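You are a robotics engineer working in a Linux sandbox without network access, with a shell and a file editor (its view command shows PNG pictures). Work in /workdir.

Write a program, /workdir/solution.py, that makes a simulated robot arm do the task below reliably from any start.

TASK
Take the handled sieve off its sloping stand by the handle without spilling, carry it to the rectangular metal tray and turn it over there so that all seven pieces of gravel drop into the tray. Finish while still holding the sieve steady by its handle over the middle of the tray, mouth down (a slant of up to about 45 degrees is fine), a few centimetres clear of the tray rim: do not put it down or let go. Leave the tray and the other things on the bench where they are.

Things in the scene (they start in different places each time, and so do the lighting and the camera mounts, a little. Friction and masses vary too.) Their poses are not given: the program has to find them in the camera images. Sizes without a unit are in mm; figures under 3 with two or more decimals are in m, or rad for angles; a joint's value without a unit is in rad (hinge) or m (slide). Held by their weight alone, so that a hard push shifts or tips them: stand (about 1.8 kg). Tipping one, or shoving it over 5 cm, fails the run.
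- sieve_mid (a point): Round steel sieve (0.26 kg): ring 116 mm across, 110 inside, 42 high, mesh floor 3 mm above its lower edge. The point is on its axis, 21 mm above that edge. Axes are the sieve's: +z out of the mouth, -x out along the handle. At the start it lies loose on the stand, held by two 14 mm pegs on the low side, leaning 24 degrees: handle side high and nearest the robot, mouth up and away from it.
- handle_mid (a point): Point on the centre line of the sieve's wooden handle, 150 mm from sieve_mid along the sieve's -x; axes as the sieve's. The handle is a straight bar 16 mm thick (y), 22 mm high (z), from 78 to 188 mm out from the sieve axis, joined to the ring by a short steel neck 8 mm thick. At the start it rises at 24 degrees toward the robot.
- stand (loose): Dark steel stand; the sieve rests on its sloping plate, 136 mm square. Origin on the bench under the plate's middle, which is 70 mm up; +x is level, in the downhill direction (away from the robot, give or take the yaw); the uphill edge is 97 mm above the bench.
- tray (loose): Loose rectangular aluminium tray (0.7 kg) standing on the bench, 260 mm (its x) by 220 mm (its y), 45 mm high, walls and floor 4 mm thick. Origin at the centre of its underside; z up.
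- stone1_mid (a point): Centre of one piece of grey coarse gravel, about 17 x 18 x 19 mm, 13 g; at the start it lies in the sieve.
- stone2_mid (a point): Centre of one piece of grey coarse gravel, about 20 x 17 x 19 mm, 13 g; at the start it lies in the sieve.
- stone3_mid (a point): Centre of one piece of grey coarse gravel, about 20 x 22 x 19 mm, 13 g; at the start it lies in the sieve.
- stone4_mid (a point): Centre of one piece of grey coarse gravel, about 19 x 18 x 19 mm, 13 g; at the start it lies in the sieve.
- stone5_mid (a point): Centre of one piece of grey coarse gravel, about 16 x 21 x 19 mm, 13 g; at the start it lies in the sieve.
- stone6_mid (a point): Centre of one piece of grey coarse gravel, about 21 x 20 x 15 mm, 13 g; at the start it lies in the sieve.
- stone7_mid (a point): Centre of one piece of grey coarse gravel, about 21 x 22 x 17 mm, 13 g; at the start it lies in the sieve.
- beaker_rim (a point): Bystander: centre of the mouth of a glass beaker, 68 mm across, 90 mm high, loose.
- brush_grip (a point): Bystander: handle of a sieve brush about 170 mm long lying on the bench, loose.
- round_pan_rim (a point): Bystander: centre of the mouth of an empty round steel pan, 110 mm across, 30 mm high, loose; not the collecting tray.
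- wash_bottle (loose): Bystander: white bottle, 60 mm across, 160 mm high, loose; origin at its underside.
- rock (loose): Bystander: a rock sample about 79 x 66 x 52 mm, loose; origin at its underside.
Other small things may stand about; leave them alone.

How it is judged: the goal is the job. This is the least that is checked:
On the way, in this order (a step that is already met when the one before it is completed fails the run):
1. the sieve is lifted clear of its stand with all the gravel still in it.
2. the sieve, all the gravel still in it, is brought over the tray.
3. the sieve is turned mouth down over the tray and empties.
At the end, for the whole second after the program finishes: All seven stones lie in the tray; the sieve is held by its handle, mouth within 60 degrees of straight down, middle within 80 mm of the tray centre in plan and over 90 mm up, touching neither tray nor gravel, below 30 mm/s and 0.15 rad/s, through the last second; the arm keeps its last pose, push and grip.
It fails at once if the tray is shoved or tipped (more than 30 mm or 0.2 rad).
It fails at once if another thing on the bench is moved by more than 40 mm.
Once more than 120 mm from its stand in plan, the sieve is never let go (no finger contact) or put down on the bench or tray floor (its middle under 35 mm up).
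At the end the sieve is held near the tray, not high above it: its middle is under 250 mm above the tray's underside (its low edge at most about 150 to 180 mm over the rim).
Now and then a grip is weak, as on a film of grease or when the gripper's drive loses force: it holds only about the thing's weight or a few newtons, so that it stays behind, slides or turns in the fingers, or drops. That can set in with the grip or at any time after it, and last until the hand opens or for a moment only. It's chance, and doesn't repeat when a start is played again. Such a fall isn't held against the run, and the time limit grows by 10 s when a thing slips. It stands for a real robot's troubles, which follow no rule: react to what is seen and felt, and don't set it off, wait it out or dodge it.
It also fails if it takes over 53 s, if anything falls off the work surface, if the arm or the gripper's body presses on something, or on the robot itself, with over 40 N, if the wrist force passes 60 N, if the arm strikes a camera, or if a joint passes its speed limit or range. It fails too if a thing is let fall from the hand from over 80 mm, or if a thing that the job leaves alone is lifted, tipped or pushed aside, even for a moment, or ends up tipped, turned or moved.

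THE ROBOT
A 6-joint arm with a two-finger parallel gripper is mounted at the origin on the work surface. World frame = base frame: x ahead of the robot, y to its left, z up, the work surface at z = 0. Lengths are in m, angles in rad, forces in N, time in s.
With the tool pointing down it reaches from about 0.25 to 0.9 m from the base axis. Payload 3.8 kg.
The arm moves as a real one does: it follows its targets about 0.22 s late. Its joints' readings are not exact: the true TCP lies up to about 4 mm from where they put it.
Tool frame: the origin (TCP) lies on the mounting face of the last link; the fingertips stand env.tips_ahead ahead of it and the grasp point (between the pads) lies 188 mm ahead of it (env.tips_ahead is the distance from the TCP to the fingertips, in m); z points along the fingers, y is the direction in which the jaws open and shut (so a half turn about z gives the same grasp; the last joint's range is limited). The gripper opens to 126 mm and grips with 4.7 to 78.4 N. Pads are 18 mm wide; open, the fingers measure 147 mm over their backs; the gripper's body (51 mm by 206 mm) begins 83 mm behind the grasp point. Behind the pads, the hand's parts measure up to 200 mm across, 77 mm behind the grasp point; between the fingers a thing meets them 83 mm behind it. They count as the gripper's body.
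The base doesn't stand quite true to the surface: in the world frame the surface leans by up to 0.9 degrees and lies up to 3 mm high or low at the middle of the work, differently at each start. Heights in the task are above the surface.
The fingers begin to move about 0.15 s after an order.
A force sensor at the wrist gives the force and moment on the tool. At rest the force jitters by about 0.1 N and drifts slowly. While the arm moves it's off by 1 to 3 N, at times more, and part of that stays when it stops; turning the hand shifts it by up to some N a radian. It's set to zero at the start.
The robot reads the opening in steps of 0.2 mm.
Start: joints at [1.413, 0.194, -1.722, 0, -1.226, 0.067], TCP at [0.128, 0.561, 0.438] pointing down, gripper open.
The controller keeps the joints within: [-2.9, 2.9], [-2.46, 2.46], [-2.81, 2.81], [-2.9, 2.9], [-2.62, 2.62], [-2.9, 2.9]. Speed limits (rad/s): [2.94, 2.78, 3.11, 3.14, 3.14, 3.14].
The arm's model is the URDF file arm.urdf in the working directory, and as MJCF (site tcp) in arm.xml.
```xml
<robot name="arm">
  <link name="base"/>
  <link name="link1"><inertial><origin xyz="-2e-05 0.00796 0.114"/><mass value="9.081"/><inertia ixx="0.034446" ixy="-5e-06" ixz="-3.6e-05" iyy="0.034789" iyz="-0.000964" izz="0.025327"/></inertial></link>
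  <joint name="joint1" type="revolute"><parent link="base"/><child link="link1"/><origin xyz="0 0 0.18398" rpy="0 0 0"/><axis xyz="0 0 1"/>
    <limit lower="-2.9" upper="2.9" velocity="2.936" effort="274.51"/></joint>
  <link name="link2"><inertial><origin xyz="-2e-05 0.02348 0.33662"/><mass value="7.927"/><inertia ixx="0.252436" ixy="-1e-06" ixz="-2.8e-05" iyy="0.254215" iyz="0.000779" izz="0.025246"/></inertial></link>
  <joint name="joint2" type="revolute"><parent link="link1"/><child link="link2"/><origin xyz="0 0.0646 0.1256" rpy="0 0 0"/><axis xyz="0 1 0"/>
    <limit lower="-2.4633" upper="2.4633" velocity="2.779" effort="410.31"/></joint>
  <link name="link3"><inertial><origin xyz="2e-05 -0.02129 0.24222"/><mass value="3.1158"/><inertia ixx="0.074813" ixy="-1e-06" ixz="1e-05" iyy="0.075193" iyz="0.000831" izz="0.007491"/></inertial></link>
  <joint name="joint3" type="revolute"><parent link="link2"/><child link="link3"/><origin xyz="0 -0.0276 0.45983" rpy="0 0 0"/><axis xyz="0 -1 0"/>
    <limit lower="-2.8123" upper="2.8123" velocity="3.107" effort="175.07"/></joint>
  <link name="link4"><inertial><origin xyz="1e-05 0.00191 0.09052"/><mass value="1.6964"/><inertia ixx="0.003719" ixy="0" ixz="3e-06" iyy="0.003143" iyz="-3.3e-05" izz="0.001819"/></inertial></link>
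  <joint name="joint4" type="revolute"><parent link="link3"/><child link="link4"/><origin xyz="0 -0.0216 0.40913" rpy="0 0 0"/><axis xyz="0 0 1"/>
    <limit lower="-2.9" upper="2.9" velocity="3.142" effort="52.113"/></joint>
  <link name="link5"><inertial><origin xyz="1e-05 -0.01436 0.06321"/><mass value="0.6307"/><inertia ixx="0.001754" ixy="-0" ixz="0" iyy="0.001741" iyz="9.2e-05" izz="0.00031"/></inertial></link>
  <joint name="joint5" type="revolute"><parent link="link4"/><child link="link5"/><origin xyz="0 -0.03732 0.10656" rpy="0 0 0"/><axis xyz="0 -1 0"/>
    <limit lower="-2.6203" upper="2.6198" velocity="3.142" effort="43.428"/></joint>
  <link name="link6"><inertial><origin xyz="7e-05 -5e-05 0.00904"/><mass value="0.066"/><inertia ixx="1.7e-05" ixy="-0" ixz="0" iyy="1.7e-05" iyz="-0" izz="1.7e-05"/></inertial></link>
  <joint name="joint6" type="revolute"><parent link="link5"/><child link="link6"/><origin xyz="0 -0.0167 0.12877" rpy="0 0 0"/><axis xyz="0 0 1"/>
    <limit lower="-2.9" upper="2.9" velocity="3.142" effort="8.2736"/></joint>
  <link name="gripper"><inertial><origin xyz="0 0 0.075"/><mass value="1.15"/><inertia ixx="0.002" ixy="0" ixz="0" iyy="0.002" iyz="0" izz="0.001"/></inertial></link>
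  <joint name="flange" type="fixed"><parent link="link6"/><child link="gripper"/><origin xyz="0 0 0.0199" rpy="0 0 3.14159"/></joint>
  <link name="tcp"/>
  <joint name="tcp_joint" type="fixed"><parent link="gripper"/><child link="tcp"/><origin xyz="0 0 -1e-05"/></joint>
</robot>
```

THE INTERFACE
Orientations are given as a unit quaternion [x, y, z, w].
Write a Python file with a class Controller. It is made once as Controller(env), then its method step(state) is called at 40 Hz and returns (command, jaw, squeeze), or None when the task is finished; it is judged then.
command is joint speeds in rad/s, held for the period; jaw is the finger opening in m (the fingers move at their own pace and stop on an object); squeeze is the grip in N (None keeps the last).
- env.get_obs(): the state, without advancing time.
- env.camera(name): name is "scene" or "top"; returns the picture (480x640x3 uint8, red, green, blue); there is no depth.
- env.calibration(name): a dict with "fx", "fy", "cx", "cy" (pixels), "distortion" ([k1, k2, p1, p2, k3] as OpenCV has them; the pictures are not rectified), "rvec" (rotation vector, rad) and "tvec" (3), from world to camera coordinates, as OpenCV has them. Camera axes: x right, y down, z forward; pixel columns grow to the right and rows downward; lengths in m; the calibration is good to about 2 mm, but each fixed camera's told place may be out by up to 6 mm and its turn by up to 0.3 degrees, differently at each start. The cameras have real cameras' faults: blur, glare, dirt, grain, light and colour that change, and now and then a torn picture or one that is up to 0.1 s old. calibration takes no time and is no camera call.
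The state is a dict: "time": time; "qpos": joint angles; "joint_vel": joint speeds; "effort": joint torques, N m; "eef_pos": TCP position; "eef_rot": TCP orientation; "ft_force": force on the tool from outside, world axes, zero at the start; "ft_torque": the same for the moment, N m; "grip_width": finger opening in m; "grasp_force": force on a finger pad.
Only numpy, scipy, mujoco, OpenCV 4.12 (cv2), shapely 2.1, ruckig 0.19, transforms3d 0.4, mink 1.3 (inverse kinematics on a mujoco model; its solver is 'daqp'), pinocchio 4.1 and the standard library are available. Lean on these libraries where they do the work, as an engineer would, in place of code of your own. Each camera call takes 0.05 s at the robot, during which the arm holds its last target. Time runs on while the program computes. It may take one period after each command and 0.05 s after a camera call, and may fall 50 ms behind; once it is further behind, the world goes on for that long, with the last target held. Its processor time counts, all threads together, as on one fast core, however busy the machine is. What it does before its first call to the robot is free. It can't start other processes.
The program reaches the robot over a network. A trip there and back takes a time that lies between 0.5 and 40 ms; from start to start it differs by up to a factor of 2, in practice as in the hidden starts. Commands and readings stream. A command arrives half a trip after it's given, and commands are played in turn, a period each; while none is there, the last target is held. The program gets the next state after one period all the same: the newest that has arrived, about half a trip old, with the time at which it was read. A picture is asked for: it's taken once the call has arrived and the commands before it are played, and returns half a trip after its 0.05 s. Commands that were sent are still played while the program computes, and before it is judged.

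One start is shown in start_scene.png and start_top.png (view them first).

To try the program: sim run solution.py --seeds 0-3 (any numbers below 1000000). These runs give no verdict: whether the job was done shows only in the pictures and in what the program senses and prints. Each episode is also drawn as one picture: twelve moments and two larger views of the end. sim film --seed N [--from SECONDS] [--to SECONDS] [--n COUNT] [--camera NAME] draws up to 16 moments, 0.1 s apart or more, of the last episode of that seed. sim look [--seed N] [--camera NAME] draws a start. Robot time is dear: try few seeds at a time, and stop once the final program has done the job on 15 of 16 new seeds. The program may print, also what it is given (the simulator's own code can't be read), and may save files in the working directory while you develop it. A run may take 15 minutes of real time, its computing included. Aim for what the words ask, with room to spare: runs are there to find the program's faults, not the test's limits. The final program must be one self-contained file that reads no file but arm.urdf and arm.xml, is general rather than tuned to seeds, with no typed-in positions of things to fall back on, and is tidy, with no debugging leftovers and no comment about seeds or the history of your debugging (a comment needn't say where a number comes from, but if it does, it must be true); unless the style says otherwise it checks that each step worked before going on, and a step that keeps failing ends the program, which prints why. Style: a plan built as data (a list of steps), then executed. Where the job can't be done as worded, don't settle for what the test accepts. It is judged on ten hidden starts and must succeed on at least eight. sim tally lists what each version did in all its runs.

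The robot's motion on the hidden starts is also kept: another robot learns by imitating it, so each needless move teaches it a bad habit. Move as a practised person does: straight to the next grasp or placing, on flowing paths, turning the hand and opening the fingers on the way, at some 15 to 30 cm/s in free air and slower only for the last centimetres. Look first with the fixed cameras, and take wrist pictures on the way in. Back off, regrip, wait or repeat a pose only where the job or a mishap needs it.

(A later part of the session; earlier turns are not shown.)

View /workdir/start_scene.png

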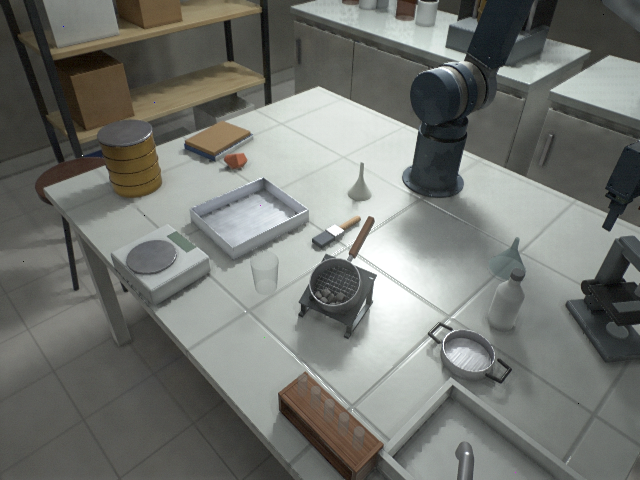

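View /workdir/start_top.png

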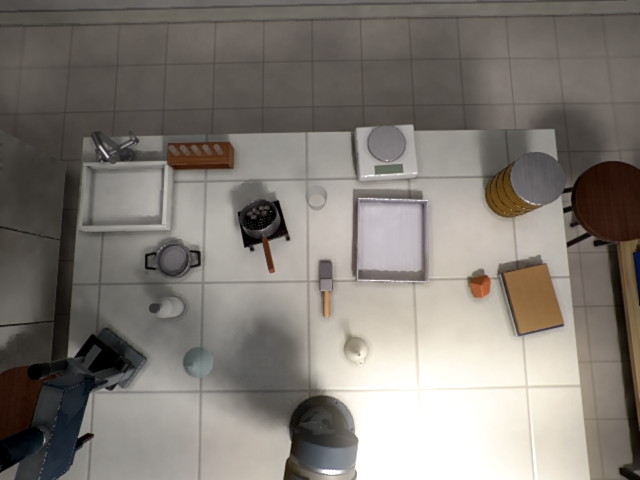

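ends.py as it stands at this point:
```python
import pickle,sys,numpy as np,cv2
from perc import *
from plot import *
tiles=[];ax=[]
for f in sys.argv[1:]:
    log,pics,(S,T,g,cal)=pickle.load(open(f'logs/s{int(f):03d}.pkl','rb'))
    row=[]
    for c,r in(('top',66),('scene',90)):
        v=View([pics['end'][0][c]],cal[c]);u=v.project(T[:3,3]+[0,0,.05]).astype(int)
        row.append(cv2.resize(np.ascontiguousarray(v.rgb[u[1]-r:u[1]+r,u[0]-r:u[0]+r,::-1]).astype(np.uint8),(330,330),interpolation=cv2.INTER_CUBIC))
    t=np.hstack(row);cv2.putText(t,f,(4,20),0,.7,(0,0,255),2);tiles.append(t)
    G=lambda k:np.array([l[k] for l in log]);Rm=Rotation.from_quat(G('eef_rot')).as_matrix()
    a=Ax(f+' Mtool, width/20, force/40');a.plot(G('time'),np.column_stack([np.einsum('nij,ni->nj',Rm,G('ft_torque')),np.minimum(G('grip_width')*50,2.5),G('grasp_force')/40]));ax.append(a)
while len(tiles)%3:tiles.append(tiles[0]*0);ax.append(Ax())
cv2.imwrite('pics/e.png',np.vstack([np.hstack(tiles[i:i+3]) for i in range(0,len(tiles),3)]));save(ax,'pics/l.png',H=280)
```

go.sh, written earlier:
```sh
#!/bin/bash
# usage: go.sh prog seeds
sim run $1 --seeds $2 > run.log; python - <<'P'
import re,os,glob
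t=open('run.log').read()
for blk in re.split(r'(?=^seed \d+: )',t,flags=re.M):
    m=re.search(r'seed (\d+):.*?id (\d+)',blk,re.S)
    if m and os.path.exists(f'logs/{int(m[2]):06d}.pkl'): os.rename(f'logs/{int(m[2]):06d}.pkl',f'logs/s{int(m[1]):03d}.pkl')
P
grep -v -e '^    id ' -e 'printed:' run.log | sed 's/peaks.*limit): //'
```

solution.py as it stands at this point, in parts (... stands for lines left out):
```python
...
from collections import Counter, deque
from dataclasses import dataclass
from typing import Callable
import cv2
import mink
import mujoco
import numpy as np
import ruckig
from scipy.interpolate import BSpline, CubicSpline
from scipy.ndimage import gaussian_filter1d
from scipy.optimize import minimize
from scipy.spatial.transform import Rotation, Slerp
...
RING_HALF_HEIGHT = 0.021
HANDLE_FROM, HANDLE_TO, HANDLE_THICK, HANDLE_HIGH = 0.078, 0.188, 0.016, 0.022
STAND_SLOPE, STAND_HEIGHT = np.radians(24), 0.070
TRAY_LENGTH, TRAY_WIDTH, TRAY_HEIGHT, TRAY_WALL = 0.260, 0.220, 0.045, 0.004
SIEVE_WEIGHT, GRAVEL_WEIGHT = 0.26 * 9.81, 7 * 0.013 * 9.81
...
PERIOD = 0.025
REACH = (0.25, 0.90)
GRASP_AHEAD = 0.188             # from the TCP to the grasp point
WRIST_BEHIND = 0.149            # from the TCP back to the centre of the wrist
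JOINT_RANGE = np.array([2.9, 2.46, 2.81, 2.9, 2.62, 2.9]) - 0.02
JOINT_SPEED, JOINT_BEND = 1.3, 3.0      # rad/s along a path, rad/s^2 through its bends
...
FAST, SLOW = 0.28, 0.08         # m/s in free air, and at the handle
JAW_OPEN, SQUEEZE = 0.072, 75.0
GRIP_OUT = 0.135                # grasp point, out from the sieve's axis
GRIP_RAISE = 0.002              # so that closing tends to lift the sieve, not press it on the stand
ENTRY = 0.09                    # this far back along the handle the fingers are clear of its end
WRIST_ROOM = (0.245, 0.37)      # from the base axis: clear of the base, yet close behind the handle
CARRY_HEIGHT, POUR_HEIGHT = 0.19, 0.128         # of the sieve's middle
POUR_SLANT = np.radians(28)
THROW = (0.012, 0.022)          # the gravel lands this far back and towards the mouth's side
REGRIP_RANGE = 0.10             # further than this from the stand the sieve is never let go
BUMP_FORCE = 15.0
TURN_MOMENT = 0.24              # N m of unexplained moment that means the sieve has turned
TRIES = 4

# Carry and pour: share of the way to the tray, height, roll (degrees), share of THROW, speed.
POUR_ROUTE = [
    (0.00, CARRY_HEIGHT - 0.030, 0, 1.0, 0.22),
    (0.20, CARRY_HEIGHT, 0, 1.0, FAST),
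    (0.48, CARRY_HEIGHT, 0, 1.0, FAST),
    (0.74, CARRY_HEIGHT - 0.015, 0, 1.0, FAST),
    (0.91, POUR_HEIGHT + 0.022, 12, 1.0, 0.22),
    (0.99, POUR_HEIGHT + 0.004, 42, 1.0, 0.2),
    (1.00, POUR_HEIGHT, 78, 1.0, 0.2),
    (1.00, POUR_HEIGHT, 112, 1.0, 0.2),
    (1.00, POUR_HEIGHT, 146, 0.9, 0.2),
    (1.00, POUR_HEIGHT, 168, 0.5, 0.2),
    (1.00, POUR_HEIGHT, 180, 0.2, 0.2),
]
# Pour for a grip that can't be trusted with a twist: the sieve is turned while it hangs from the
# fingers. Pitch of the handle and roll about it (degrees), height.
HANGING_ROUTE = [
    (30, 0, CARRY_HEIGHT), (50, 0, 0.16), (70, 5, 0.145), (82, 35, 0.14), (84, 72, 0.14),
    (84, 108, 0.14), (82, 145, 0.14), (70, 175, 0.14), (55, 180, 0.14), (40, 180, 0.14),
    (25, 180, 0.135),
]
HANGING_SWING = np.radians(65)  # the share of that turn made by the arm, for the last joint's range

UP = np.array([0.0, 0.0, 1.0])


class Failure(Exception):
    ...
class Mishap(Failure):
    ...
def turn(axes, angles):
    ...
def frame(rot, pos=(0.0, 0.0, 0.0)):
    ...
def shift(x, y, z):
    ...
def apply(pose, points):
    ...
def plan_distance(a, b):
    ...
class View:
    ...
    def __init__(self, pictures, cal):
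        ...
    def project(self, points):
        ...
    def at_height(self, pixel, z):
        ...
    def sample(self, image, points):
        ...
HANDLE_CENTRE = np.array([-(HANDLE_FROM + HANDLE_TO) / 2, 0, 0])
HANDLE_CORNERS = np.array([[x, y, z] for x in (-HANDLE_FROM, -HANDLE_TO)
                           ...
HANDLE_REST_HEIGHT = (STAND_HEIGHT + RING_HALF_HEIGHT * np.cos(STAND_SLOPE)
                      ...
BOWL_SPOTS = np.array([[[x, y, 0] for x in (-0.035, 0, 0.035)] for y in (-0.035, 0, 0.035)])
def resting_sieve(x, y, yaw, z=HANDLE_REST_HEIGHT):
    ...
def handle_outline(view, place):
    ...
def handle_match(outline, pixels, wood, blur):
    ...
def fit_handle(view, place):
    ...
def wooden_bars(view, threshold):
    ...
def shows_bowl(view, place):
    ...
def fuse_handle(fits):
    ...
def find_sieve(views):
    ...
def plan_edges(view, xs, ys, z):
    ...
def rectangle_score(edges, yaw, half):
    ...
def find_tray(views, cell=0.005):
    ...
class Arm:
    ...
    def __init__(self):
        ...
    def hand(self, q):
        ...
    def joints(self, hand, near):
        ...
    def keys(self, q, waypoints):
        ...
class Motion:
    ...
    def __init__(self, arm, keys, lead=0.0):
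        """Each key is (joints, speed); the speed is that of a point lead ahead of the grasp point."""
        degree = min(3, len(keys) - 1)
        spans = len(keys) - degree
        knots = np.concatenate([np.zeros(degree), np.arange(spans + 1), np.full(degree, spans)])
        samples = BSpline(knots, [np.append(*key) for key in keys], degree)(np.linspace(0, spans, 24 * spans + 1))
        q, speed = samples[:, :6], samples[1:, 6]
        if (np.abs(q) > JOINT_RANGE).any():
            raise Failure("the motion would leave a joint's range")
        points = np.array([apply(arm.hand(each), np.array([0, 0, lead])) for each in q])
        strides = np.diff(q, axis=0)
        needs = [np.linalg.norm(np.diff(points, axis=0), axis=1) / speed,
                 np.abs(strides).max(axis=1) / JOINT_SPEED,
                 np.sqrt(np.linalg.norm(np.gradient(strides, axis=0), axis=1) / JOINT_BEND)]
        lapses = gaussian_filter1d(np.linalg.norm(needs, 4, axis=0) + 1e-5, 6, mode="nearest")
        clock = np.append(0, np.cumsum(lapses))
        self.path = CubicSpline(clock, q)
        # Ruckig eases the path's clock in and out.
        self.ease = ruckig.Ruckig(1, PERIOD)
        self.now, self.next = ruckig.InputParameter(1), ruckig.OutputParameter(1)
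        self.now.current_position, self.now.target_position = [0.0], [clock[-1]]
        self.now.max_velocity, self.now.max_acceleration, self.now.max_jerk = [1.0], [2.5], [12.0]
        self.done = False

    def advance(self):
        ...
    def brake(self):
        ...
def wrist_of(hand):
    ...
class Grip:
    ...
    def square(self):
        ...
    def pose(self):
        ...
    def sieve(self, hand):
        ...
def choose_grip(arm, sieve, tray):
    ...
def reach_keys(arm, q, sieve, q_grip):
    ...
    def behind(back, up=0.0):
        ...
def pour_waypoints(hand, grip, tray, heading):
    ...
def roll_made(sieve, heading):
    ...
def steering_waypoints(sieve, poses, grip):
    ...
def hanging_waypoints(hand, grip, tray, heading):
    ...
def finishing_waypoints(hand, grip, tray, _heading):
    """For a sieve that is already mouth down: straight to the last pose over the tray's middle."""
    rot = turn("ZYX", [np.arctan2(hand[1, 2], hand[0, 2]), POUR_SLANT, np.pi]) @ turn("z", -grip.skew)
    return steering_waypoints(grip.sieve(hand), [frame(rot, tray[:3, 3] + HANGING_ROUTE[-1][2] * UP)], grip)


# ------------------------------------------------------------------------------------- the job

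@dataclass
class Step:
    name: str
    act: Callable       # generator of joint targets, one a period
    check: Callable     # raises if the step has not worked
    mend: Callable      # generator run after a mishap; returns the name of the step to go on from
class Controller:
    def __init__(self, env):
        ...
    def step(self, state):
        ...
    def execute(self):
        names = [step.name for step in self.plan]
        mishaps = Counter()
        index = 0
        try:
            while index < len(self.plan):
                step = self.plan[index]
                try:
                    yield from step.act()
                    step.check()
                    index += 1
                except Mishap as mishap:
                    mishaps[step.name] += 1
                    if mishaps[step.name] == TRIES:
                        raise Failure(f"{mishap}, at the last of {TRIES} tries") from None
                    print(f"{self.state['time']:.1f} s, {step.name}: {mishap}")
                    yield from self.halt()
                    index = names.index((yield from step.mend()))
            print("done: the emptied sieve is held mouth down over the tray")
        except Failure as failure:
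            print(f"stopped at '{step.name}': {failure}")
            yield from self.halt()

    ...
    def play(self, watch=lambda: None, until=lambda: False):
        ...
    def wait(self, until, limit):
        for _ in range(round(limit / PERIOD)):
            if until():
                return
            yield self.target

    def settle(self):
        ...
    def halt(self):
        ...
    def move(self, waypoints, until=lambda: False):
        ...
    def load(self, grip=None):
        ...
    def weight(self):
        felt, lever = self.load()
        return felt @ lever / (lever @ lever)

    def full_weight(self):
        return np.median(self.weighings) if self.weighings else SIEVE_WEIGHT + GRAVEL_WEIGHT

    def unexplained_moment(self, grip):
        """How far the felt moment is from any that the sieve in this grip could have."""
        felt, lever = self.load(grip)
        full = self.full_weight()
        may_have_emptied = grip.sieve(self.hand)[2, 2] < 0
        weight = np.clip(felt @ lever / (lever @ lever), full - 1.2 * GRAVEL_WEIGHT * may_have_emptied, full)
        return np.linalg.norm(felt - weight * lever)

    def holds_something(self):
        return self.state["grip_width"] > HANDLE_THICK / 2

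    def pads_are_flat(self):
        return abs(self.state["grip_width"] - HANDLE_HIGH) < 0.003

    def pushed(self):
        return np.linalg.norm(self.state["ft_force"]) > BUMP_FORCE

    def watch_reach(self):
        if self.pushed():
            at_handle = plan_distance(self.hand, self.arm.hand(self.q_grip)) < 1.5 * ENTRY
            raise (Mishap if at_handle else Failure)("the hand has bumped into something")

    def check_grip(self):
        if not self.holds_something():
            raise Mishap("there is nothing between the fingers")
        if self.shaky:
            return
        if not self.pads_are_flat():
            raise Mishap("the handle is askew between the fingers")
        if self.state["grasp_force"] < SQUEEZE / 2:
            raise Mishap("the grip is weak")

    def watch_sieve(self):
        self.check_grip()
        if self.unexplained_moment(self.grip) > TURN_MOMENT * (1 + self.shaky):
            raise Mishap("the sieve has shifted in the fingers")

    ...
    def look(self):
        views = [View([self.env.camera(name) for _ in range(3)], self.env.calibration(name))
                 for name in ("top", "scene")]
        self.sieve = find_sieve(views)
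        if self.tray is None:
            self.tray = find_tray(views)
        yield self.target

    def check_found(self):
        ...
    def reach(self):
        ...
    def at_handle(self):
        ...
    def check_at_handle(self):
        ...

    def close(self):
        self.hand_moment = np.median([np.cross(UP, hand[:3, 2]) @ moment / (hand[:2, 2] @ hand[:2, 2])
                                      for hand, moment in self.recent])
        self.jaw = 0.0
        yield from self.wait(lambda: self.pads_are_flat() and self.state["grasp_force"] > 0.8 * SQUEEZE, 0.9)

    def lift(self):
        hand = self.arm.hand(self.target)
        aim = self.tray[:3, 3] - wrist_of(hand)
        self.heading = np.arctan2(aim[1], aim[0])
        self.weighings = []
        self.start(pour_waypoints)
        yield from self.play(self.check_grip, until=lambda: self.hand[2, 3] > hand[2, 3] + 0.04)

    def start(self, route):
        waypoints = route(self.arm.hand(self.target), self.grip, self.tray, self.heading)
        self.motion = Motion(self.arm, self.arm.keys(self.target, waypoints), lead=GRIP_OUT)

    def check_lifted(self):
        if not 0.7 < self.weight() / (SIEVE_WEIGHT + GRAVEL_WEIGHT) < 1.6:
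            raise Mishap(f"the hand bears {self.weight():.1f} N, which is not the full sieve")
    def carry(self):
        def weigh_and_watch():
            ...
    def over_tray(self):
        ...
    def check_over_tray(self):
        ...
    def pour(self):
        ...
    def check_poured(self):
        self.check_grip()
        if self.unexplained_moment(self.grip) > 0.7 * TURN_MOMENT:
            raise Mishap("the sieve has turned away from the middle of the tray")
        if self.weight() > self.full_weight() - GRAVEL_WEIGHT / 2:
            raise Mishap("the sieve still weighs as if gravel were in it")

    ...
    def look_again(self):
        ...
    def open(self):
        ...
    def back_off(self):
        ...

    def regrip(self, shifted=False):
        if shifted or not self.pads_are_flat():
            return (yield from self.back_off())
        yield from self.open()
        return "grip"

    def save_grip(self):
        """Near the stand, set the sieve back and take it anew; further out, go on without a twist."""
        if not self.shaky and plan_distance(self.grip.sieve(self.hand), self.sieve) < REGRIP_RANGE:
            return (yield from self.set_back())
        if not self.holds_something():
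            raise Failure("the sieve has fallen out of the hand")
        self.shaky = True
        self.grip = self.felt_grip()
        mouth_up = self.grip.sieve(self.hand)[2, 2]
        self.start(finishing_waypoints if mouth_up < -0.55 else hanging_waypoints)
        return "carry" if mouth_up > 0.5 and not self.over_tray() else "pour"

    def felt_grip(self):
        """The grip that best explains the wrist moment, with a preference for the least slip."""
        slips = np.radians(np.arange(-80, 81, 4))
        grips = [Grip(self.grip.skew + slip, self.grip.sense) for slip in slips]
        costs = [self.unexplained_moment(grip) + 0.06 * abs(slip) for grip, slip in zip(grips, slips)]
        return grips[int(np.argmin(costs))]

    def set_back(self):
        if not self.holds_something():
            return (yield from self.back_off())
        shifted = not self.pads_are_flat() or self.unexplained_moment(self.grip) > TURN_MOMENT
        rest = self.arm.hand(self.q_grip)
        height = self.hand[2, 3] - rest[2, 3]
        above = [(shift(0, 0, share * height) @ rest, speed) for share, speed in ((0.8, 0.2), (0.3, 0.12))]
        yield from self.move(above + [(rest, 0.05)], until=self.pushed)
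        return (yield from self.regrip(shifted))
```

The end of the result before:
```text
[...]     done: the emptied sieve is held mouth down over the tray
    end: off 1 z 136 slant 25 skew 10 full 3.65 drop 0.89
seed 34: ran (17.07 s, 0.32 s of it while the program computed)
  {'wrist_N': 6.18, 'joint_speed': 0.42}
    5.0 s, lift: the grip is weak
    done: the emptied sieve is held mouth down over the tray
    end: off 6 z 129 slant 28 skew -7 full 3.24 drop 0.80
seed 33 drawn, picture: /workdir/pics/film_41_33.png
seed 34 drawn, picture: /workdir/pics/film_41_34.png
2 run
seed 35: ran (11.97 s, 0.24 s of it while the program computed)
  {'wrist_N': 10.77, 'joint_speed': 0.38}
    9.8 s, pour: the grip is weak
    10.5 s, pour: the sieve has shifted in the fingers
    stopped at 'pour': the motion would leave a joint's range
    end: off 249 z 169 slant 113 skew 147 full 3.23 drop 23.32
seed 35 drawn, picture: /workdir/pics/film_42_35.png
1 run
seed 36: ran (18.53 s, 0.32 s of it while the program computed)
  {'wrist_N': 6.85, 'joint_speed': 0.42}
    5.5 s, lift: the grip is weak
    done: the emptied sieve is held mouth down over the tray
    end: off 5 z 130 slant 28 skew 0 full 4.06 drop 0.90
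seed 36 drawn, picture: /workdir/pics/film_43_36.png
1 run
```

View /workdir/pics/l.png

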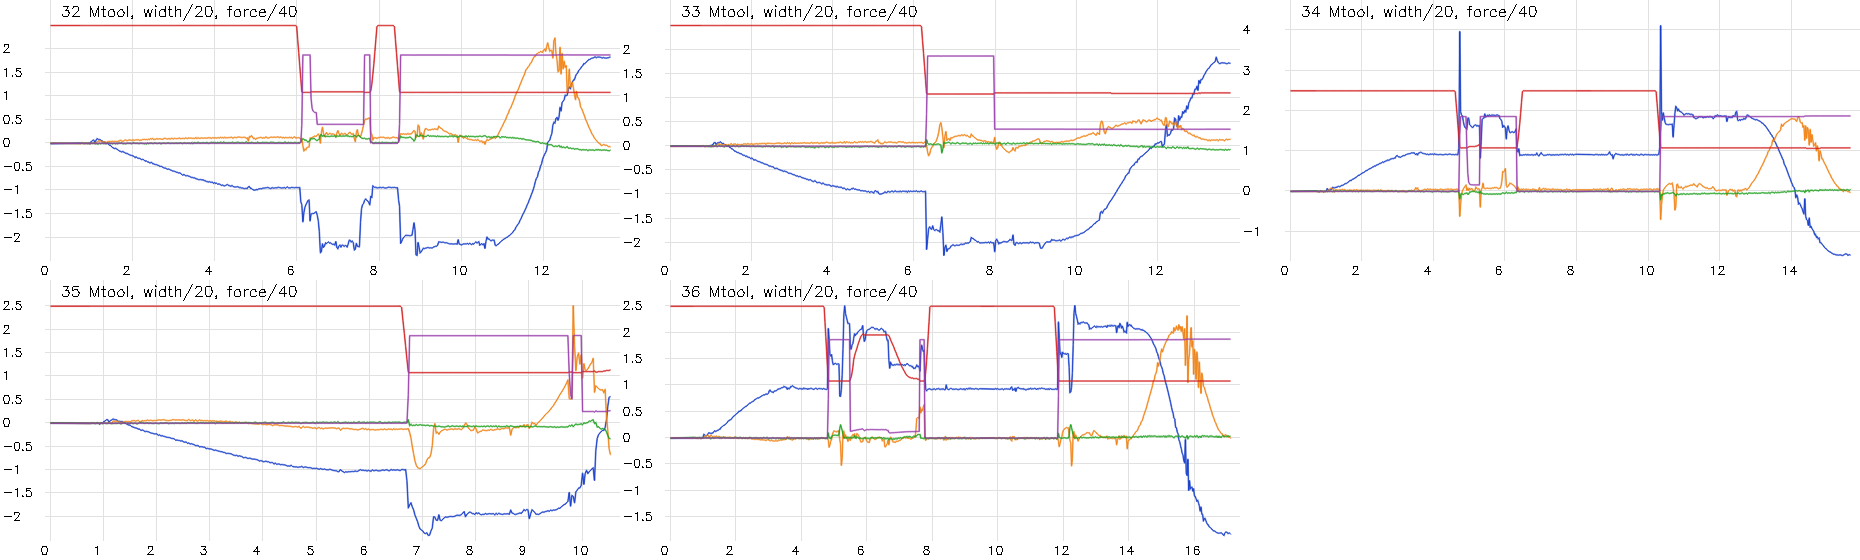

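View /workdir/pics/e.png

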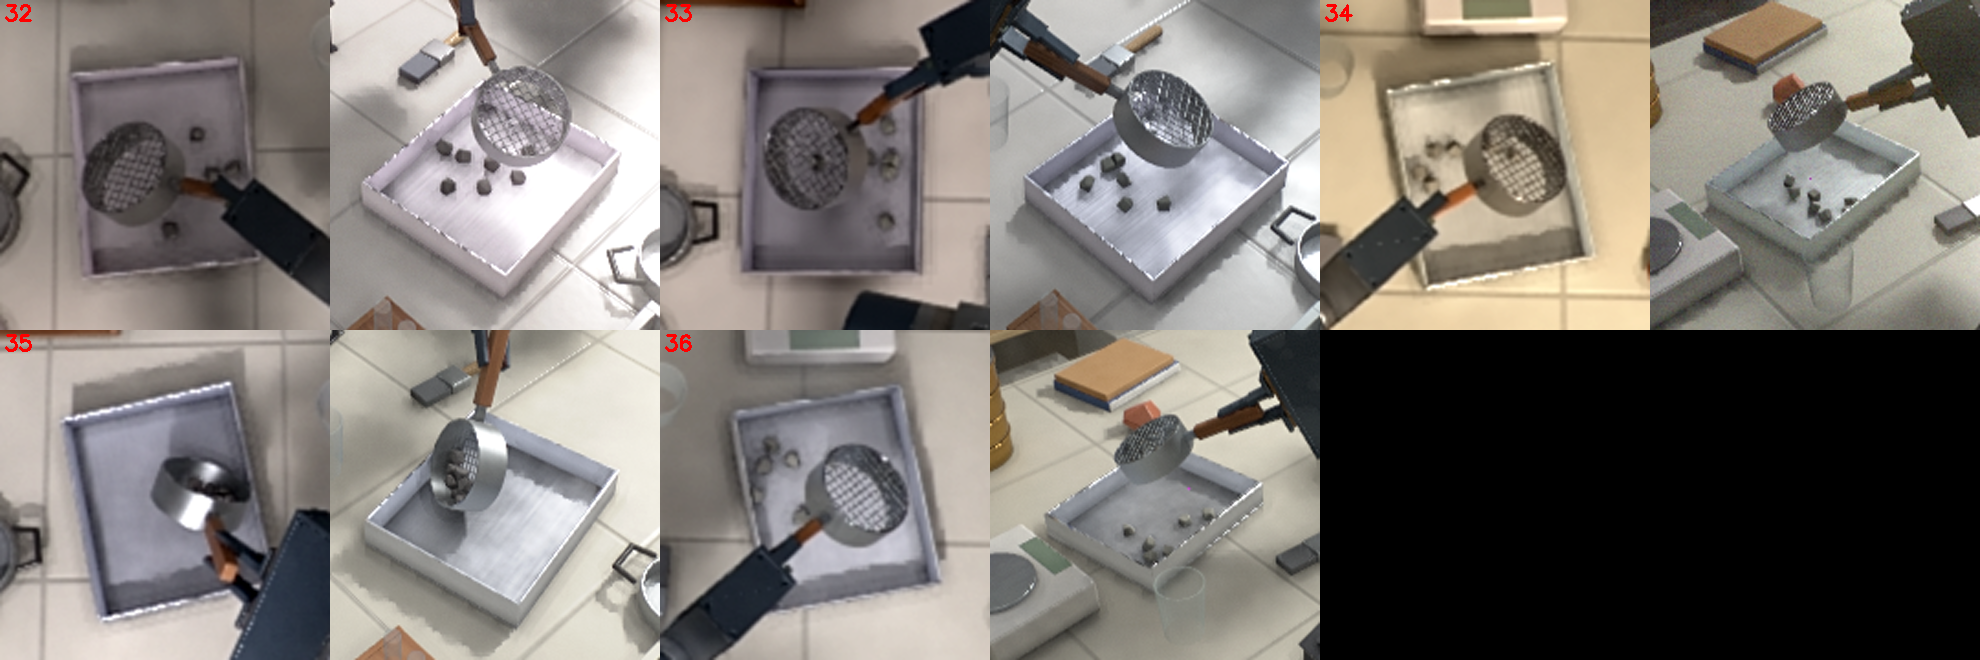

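```bash
cd /workdir; python - <<'E'
s=open('solution.py').read()
def rep(a,b):
    global s
    assert s.count(a)==1,a
    s=s.replace(a,b)
rep("TURN_MOMENT = 0.24              # N m of unexplained moment that means the sieve has turned\n",
"SHIFT_MOVING, SHIFT_AT_REST = 0.24, 0.17        # N m of unexplained moment that mean a shift in the grip\n")
rep("BUMP_FORCE = 15.0\n","HANG_HEIGHT = 0.265             # of the grasp point, at which a dangling sieve clears the tray\nBUMP_FORCE = 15.0\n")
rep("(25, 180, 0.135)","(25, 180, 0.14)")
rep('''        self.now.max_velocity, self.now.max_acceleration, self.now.max_jerk = [1.0], [2.5], [12.0]
        self.done = False
''','''        self.now.max_velocity = [1.0]
        self.go()

    def go(self):
        self.now.control_interface = ruckig.ControlInterface.Position
        self.now.max_acceleration, self.now.max_jerk = [2.5], [12.0]
        self.done = False
''')
i=s.index("    def unexplained_moment");j=s.index("    def holds_something")
s=s[:i]+'''    def unexplained_moment(self, grip):
        """How far the felt moment is from any that the sieve in this grip could have."""
        felt, lever = self.load(grip)
        full = self.full_weight()
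        if not self.weighings:
            least, most = 0.85 * full, 1.3 * full
        elif grip.sieve(self.hand)[2, 2] < -0.1:
            least, most = full - 1.2 * GRAVEL_WEIGHT, full
        else:
            least, most = full, full
        return np.linalg.norm(felt - np.clip(felt @ lever / (lever @ lever), least, most) * lever)

    def shifted(self):
        """At rest: whether the sieve sits otherwise in the fingers than it is thought to."""
        on_stand = np.linalg.norm((self.hand - self.arm.hand(self.q_grip))[:3, 3]) < 0.02
        return not on_stand and self.unexplained_moment(self.grip) > SHIFT_AT_REST

    def squeezes(self):
        return self.state["grasp_force"] > SQUEEZE / 2

'''+s[j:]
rep('''        if self.state["grasp_force"] < SQUEEZE / 2:''','''        if not self.squeezes():''')
rep("> TURN_MOMENT * (1 + self.shaky)","> SHIFT_MOVING * (1.5 if self.shaky else 1)")
rep('''self.pads_are_flat() and self.state["grasp_force"] > 0.8 * SQUEEZE, 0.9)''','''self.pads_are_flat() and self.squeezes(), 0.9)''')
i=s.index("    def lift(self)");j=s.index("    def start(self")
s=s[:i]+'''    def lift(self):
        rest = self.arm.hand(self.q_grip)
        if self.motion.done:
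            aim = self.tray[:3, 3] - wrist_of(rest)
            self.heading = np.arctan2(aim[1], aim[0])
            self.weighings = []
            self.start(pour_waypoints)
        yield from self.play(self.check_grip, until=lambda: self.hand[2, 3] > rest[2, 3] + 0.04)

'''+s[j:]
rep('''        if self.unexplained_moment(self.grip) > 0.7 * TURN_MOMENT:''','''        if self.shifted():''')
rep('''raise Mishap("the sieve still weighs''','''raise Failure("the sieve still weighs''')
rep("index = names.index((yield from step.mend()))","index = names.index((yield from step.mend()) or step.name)")
rep("# generator run after a mishap; returns the name of the step to go on from","# generator run after a mishap; may return the name of another step to go on from")
rep('''        yield self.target
        return "look"
''','''        yield self.target
''')
i=s.index("    def save_grip");j=s.index("    def set_back")
s=s[:i]+'''    def save_grip(self):
        """Go on if the grip has proved sound. If not, take the sieve anew while it is still near
        the stand, and further out keep hold of it and pour without a twist."""
        if self.pads_are_flat() and self.squeezes() and not self.shifted():
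            self.motion.go()
            return None
        if not self.shaky and plan_distance(self.grip.sieve(self.hand), self.sieve) < REGRIP_RANGE:
            return (yield from self.set_back())
        if self.holds_something() and self.shifted():
            yield from self.feel_grip()
        if not self.holds_something():
            raise Failure("the sieve has fallen out of the hand")
        self.shaky = True
        mouth_up = self.grip.sieve(self.hand)[2, 2]
        self.start(finishing_waypoints if mouth_up < -0.55 else hanging_waypoints)
        return "carry" if mouth_up > 0.5 and not self.over_tray() else "pour"

    def feel_grip(self):
        """Take the skew that best explains the wrist moment, with the sieve clear of the tray."""
        hand = self.arm.hand(self.target)
        may_dangle = abs(hand[2, 1]) < 0.8
        if may_dangle and hand[2, 3] < HANG_HEIGHT - 0.005:
            yield from self.move([(shift(0, 0, HANG_HEIGHT - hand[2, 3]) @ hand, 0.15)])
        grips = [Grip(self.grip.sense * skew, self.grip.sense) for skew in np.radians(np.arange(-30, 76, 3))]
        self.grip = min(grips, key=lambda grip: self.unexplained_moment(grip)
                        + 0.06 * abs(grip.skew - self.grip.skew))

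'''+s[j:]
rep("not self.pads_are_flat() or self.unexplained_moment(self.grip) > TURN_MOMENT","not self.pads_are_flat() or self.shifted()")
open('solution.py','w').write(s)
E
cat > mk.sh <<'E'
(cat solution.py; sed "s/^WEAK=None/WEAK=$1/" wrap.py) > $2
E
sh mk.sh "(3.2,4.2,10)" devw.py; ./go.sh devw.py 35-35; sh mk.sh "(3.7,4.0,6)" devw.py; ./go.sh devw.py 37-37; sh mk.sh "(3.5,99,12)" devw.py; ./go.sh devw.py 38-38; sh mk.sh "(1.6,1.9,6)" devw.py; ./go.sh devw.py 39-39; sh mk.sh "(4.2,4.9,6)" devw.py; ./go.sh devw.py 40-40; python ends.py 35 37 38 39 40
```

View /workdir/pics/l.png

View /workdir/pics/e.png

```text
seed 35: ran (17.07 s, 0.24 s of it while the program computed)
  {'wrist_N': 11.9, 'joint_speed': 0.41}
    10.0 s, pour: the grip is weak
    done: the emptied sieve is held mouth down over the tray
    end: off 1 z 142 slant 25 skew 36 full 3.23 drop 0.92
seed 35 drawn, picture: /workdir/pics/film_44_35.png
1 run
seed 37: ran (16.68 s, 0.24 s of it while the program computed)
  {'wrist_N': 5.48, 'joint_speed': 0.42}
    10.2 s, pour: the grip is weak
    done: the emptied sieve is held mouth down over the tray
    end: off 1 z 140 slant 26 skew 57 full 3.16 drop 0.74
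seed 37 drawn, picture: /workdir/pics/film_45_37.png
1 run
seed 38: ran (14.54 s, 0.23 s of it while the program computed)
  {'wrist_N': 4.83, 'joint_speed': 0.41}
    8.1 s, pour: the grip is weak
    done: the emptied sieve is held mouth down over the tray
    end: off 3 z 140 slant 26 skew -60 full 3.27 drop 0.87
seed 38 drawn, picture: /workdir/pics/film_46_38.png
1 run
seed 39: ran (14.77 s, 0.26 s of it while the program computed)
  {'wrist_N': 15.65, 'joint_speed': 0.4}
    7.8 s, carry: the grip is weak
    done: the emptied sieve is held mouth down over the tray
    end: off 2 z 140 slant 26 skew 12 full 3.85 drop 0.81
seed 39 drawn, picture: /workdir/pics/film_47_39.png
1 run
seed 40: ran (14.37 s, 0.23 s of it while the program computed)
  {'wrist_N': 12.66, 'joint_speed': 0.41}
    6.5 s, lift: the grip is weak
    10.3 s, pour: the grip is weak
    done: the emptied sieve is held mouth down over the tray
    end: off 5 z 128 slant 28 skew 28 full 3.29 drop 1.27
seed 40 drawn, picture: /workdir/pics/film_48_40.png
1 run
```

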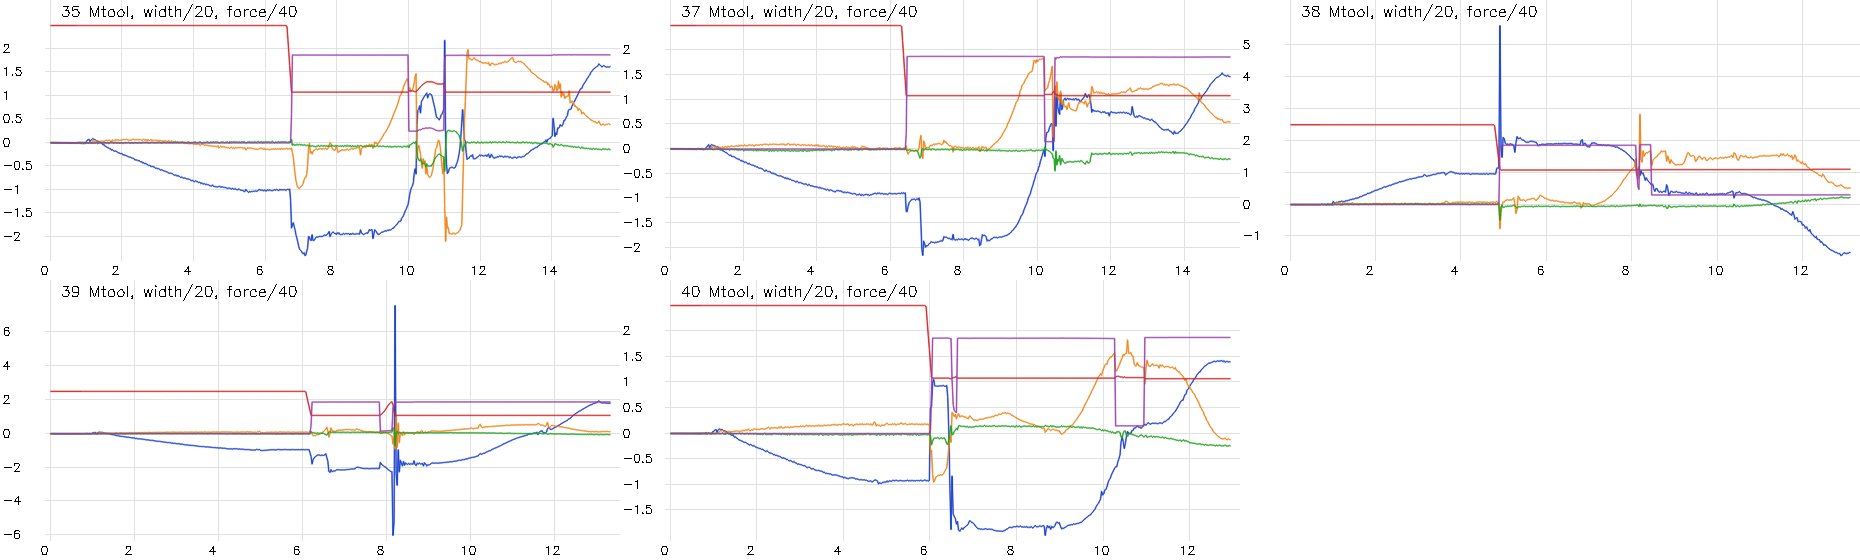

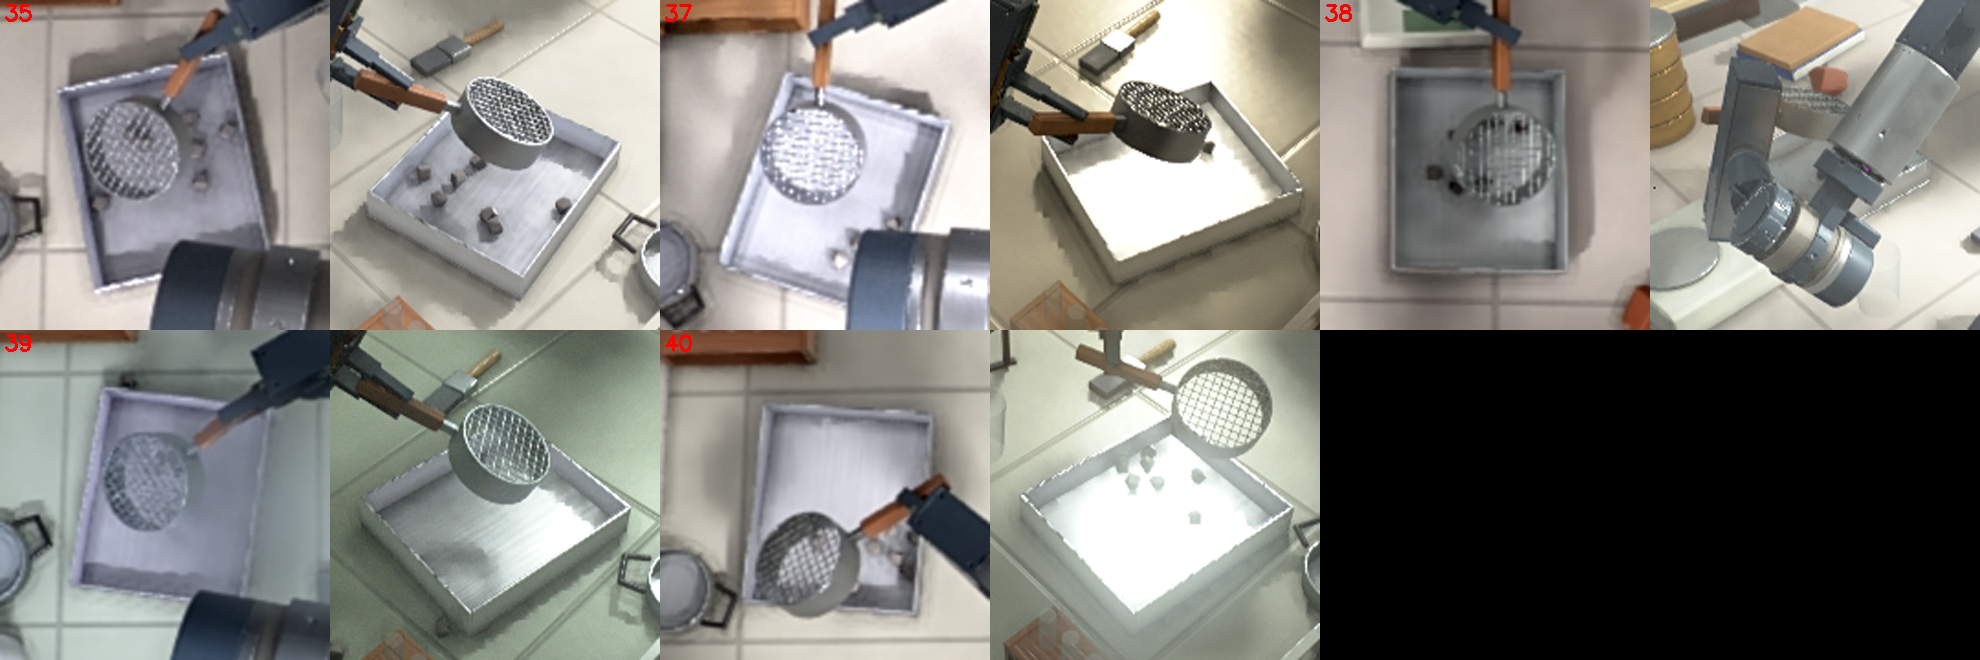

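```bash
cd /workdir; cat > ang.py <<'E'
import pickle,glob,numpy as np
from solution import *
A=Arm();sk=np.radians(np.arange(-30,91,3))
line=np.array([[[-x,0,0] for x in np.arange(.083,.186,.006)]])
for k in [20,21,22,23,24,25,28,29,30,31,32,33,34,35,36,37,38,39,40]:
    log,pics,(S,T,g,cal)=pickle.load(open(f'logs/s{k:03d}.pkl','rb'))
    hand=A.hand(pics['end'][1]['qpos']);sense=int(-g[2,1]);s0=np.arctan2(g[1,2],g[0,2])*sense
    V=[View([pics['end'][0][c]],cal[c]) for c in('top','scene')]
    W=[cv2.GaussianBlur(np.clip(v.wood,0,.4),(0,0),1.5) for v in V]
    sc=np.array([[v.sample(w,apply(Grip(sense*a,sense).sieve(hand),line)).mean() for a in sk] for v,w in zip(V,W)])
    print(k,'thought %.0f'%np.degrees(s0),'top/scene/both',np.degrees(sk[[*sc.argmax(1),sc.sum(0).argmax()]]).round(),sc.max(1).round(2),sc.min(1).round(2))
for k in(34,38,40):
    log=pickle.load(open(f'logs/s{k:03d}.pkl','rb'))[0];print(k,[(round(l['grasp_force'],1),round(l['grip_width']*1e3,1)) for l in log if 0<l['grasp_force']<60][:14])
E
python ang.py
```

```text
20 thought 0 top/scene/both [-3. -3. -3.] [0.08 0.15] [0.   0.04]
21 thought -0 top/scene/both [-15.  18. -12.] [0.09 0.12] [0.   0.05]
22 thought 0 top/scene/both [ 3. 12.  6.] [0.1  0.07] [0.   0.01]
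23 thought -0 top/scene/both [ 6. 18.  9.] [0.07 0.2 ] [0.   0.09]
24 thought 2 top/scene/both [33. 21. 27.] [0.09 0.14] [0.   0.03]
25 thought 5 top/scene/both [21. 21. 21.] [0.09 0.2 ] [0.   0.08]
28 thought -0 top/scene/both [ 3. 15.  6.] [0.11 0.21] [0.   0.13]
29 thought -0 top/scene/both [3. 9. 3.] [0.09 0.13] [0.   0.06]
30 thought 10 top/scene/both [18. 21. 21.] [0.11 0.37] [0.   0.17]
31 thought 0 top/scene/both [0. 6. 3.] [0.07 0.11] [0.   0.04]
32 thought 15 top/scene/both [33. 36. 33.] [0.08 0.13] [0.   0.04]
33 thought 10 top/scene/both [15. 21. 18.] [0.14 0.16] [0.01 0.04]
Traceback (most recent call last):
  File "/workdir/ang.py", line 10, in <module>
    sc=np.array([[v.sample(w,apply(Grip(sense*a,sense).sieve(hand),line)).mean() for a in sk] for v,w in zip(V,W)])
                                   ~~~~~~~~~~~~~~~~~~~~~~~~~^^^^^^
  File "/workdir/solution.py", line 410, in sieve
    return hand @ np.linalg.inv(self.pose)
                  ~~~~~~~~~~~~~^^^^^^^^^^^
numpy.linalg.LinAlgError: Singular matrix
```

```bash
cd /workdir; cat > ov.py <<'E'
import pickle,sys,numpy as np
from solution import *
A=Arm();tiles=[]
ring=lambda z:np.array([[.058*np.cos(a),.058*np.sin(a),z] for a in np.arange(0,6.3,.2)])
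for k in map(int,sys.argv[1:]):
    log,pics,(S,T,g,cal)=pickle.load(open(f'logs/s{k:03d}.pkl','rb'))
    hand=A.hand(pics['end'][1]['qpos']);P=hand@np.linalg.inv(g);row=[]
    for c,r in(('top',60),('scene',88)):
        v=View([pics['end'][0][c]],cal[c]);u=v.project(T[:3,3]+[0,0,.09]).astype(int);s=330/(2*r)
        im=cv2.resize(np.ascontiguousarray(pics['end'][0][c][u[1]-r:u[1]+r,u[0]-r:u[0]+r,::-1]),(330,330),interpolation=cv2.INTER_CUBIC)
        for q in(HANDLE_CORNERS,ring(-.021)):
            w=(v.project(apply(P,q))-u+r+.5)*s-.5;cv2.polylines(im,[cv2.convexHull((w*16).astype(np.int32))],True,(0,255,0),1,cv2.LINE_AA,4)
        row.append(im)
    t=np.hstack(row);cv2.putText(t,str(k),(4,20),0,.7,(0,0,255),2);tiles.append(t)
while len(tiles)%3:tiles.append(tiles[0]*0)
cv2.imwrite('pics/e.png',np.vstack([np.hstack(tiles[i:i+3]) for i in range(0,len(tiles),3)]))
E
python ov.py 20 21 22 23 24 25 28 29 30 31 32 34 36 38 40; python - <<'E'
import pickle
for k in(34,38,40):
    log=pickle.load(open(f'/workdir/logs/s{k:03d}.pkl','rb'))[0];print(k,[(round(l['grasp_force'],1),round(l['grip_width']*1e3,1)) for l in log if 0<l['grasp_force']<60][:18])
E
```

View /workdir/pics/e.png

```text
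34 [(0.3, 27.4), (56.2, 22.1), (42.2, 21.6), (17.7, 21.9), (9.2, 22.1), (7.3, 22.3), (6.8, 22.3), (6.6, 22.3), (6.5, 22.3), (6.5, 22.3), (6.5, 22.3), (6.5, 22.3), (6.5, 22.5), (6.5, 22.5), (6.5, 22.8), (6.5, 23.0), (6.5, 23.2), (0.2, 22.5)]
38 [(0.4, 38.4), (0.4, 32.9), (0.4, 27.4), (42.1, 21.9), (23.2, 21.9), (18.9, 21.9), (11.9, 21.9), (12.0, 21.9), (12.0, 21.9), (12.0, 21.9), (12.0, 21.9), (12.0, 21.9), (12.0, 21.9), (12.0, 21.9), (12.0, 21.9), (12.0, 21.9), (12.0, 21.9), (12.0, 21.9)]
40 [(3.0, 27.4), (33.9, 22.1), (42.1, 21.6), (22.5, 21.9), (18.2, 21.9), (16.9, 22.1), (16.5, 22.1), (5.9, 22.1), (6.0, 22.3), (6.0, 22.3), (5.9, 22.3), (6.0, 22.1), (6.0, 22.1), (6.0, 22.1), (6.0, 21.9), (6.0, 22.1), (6.0, 21.9), (6.0, 21.9)]
```

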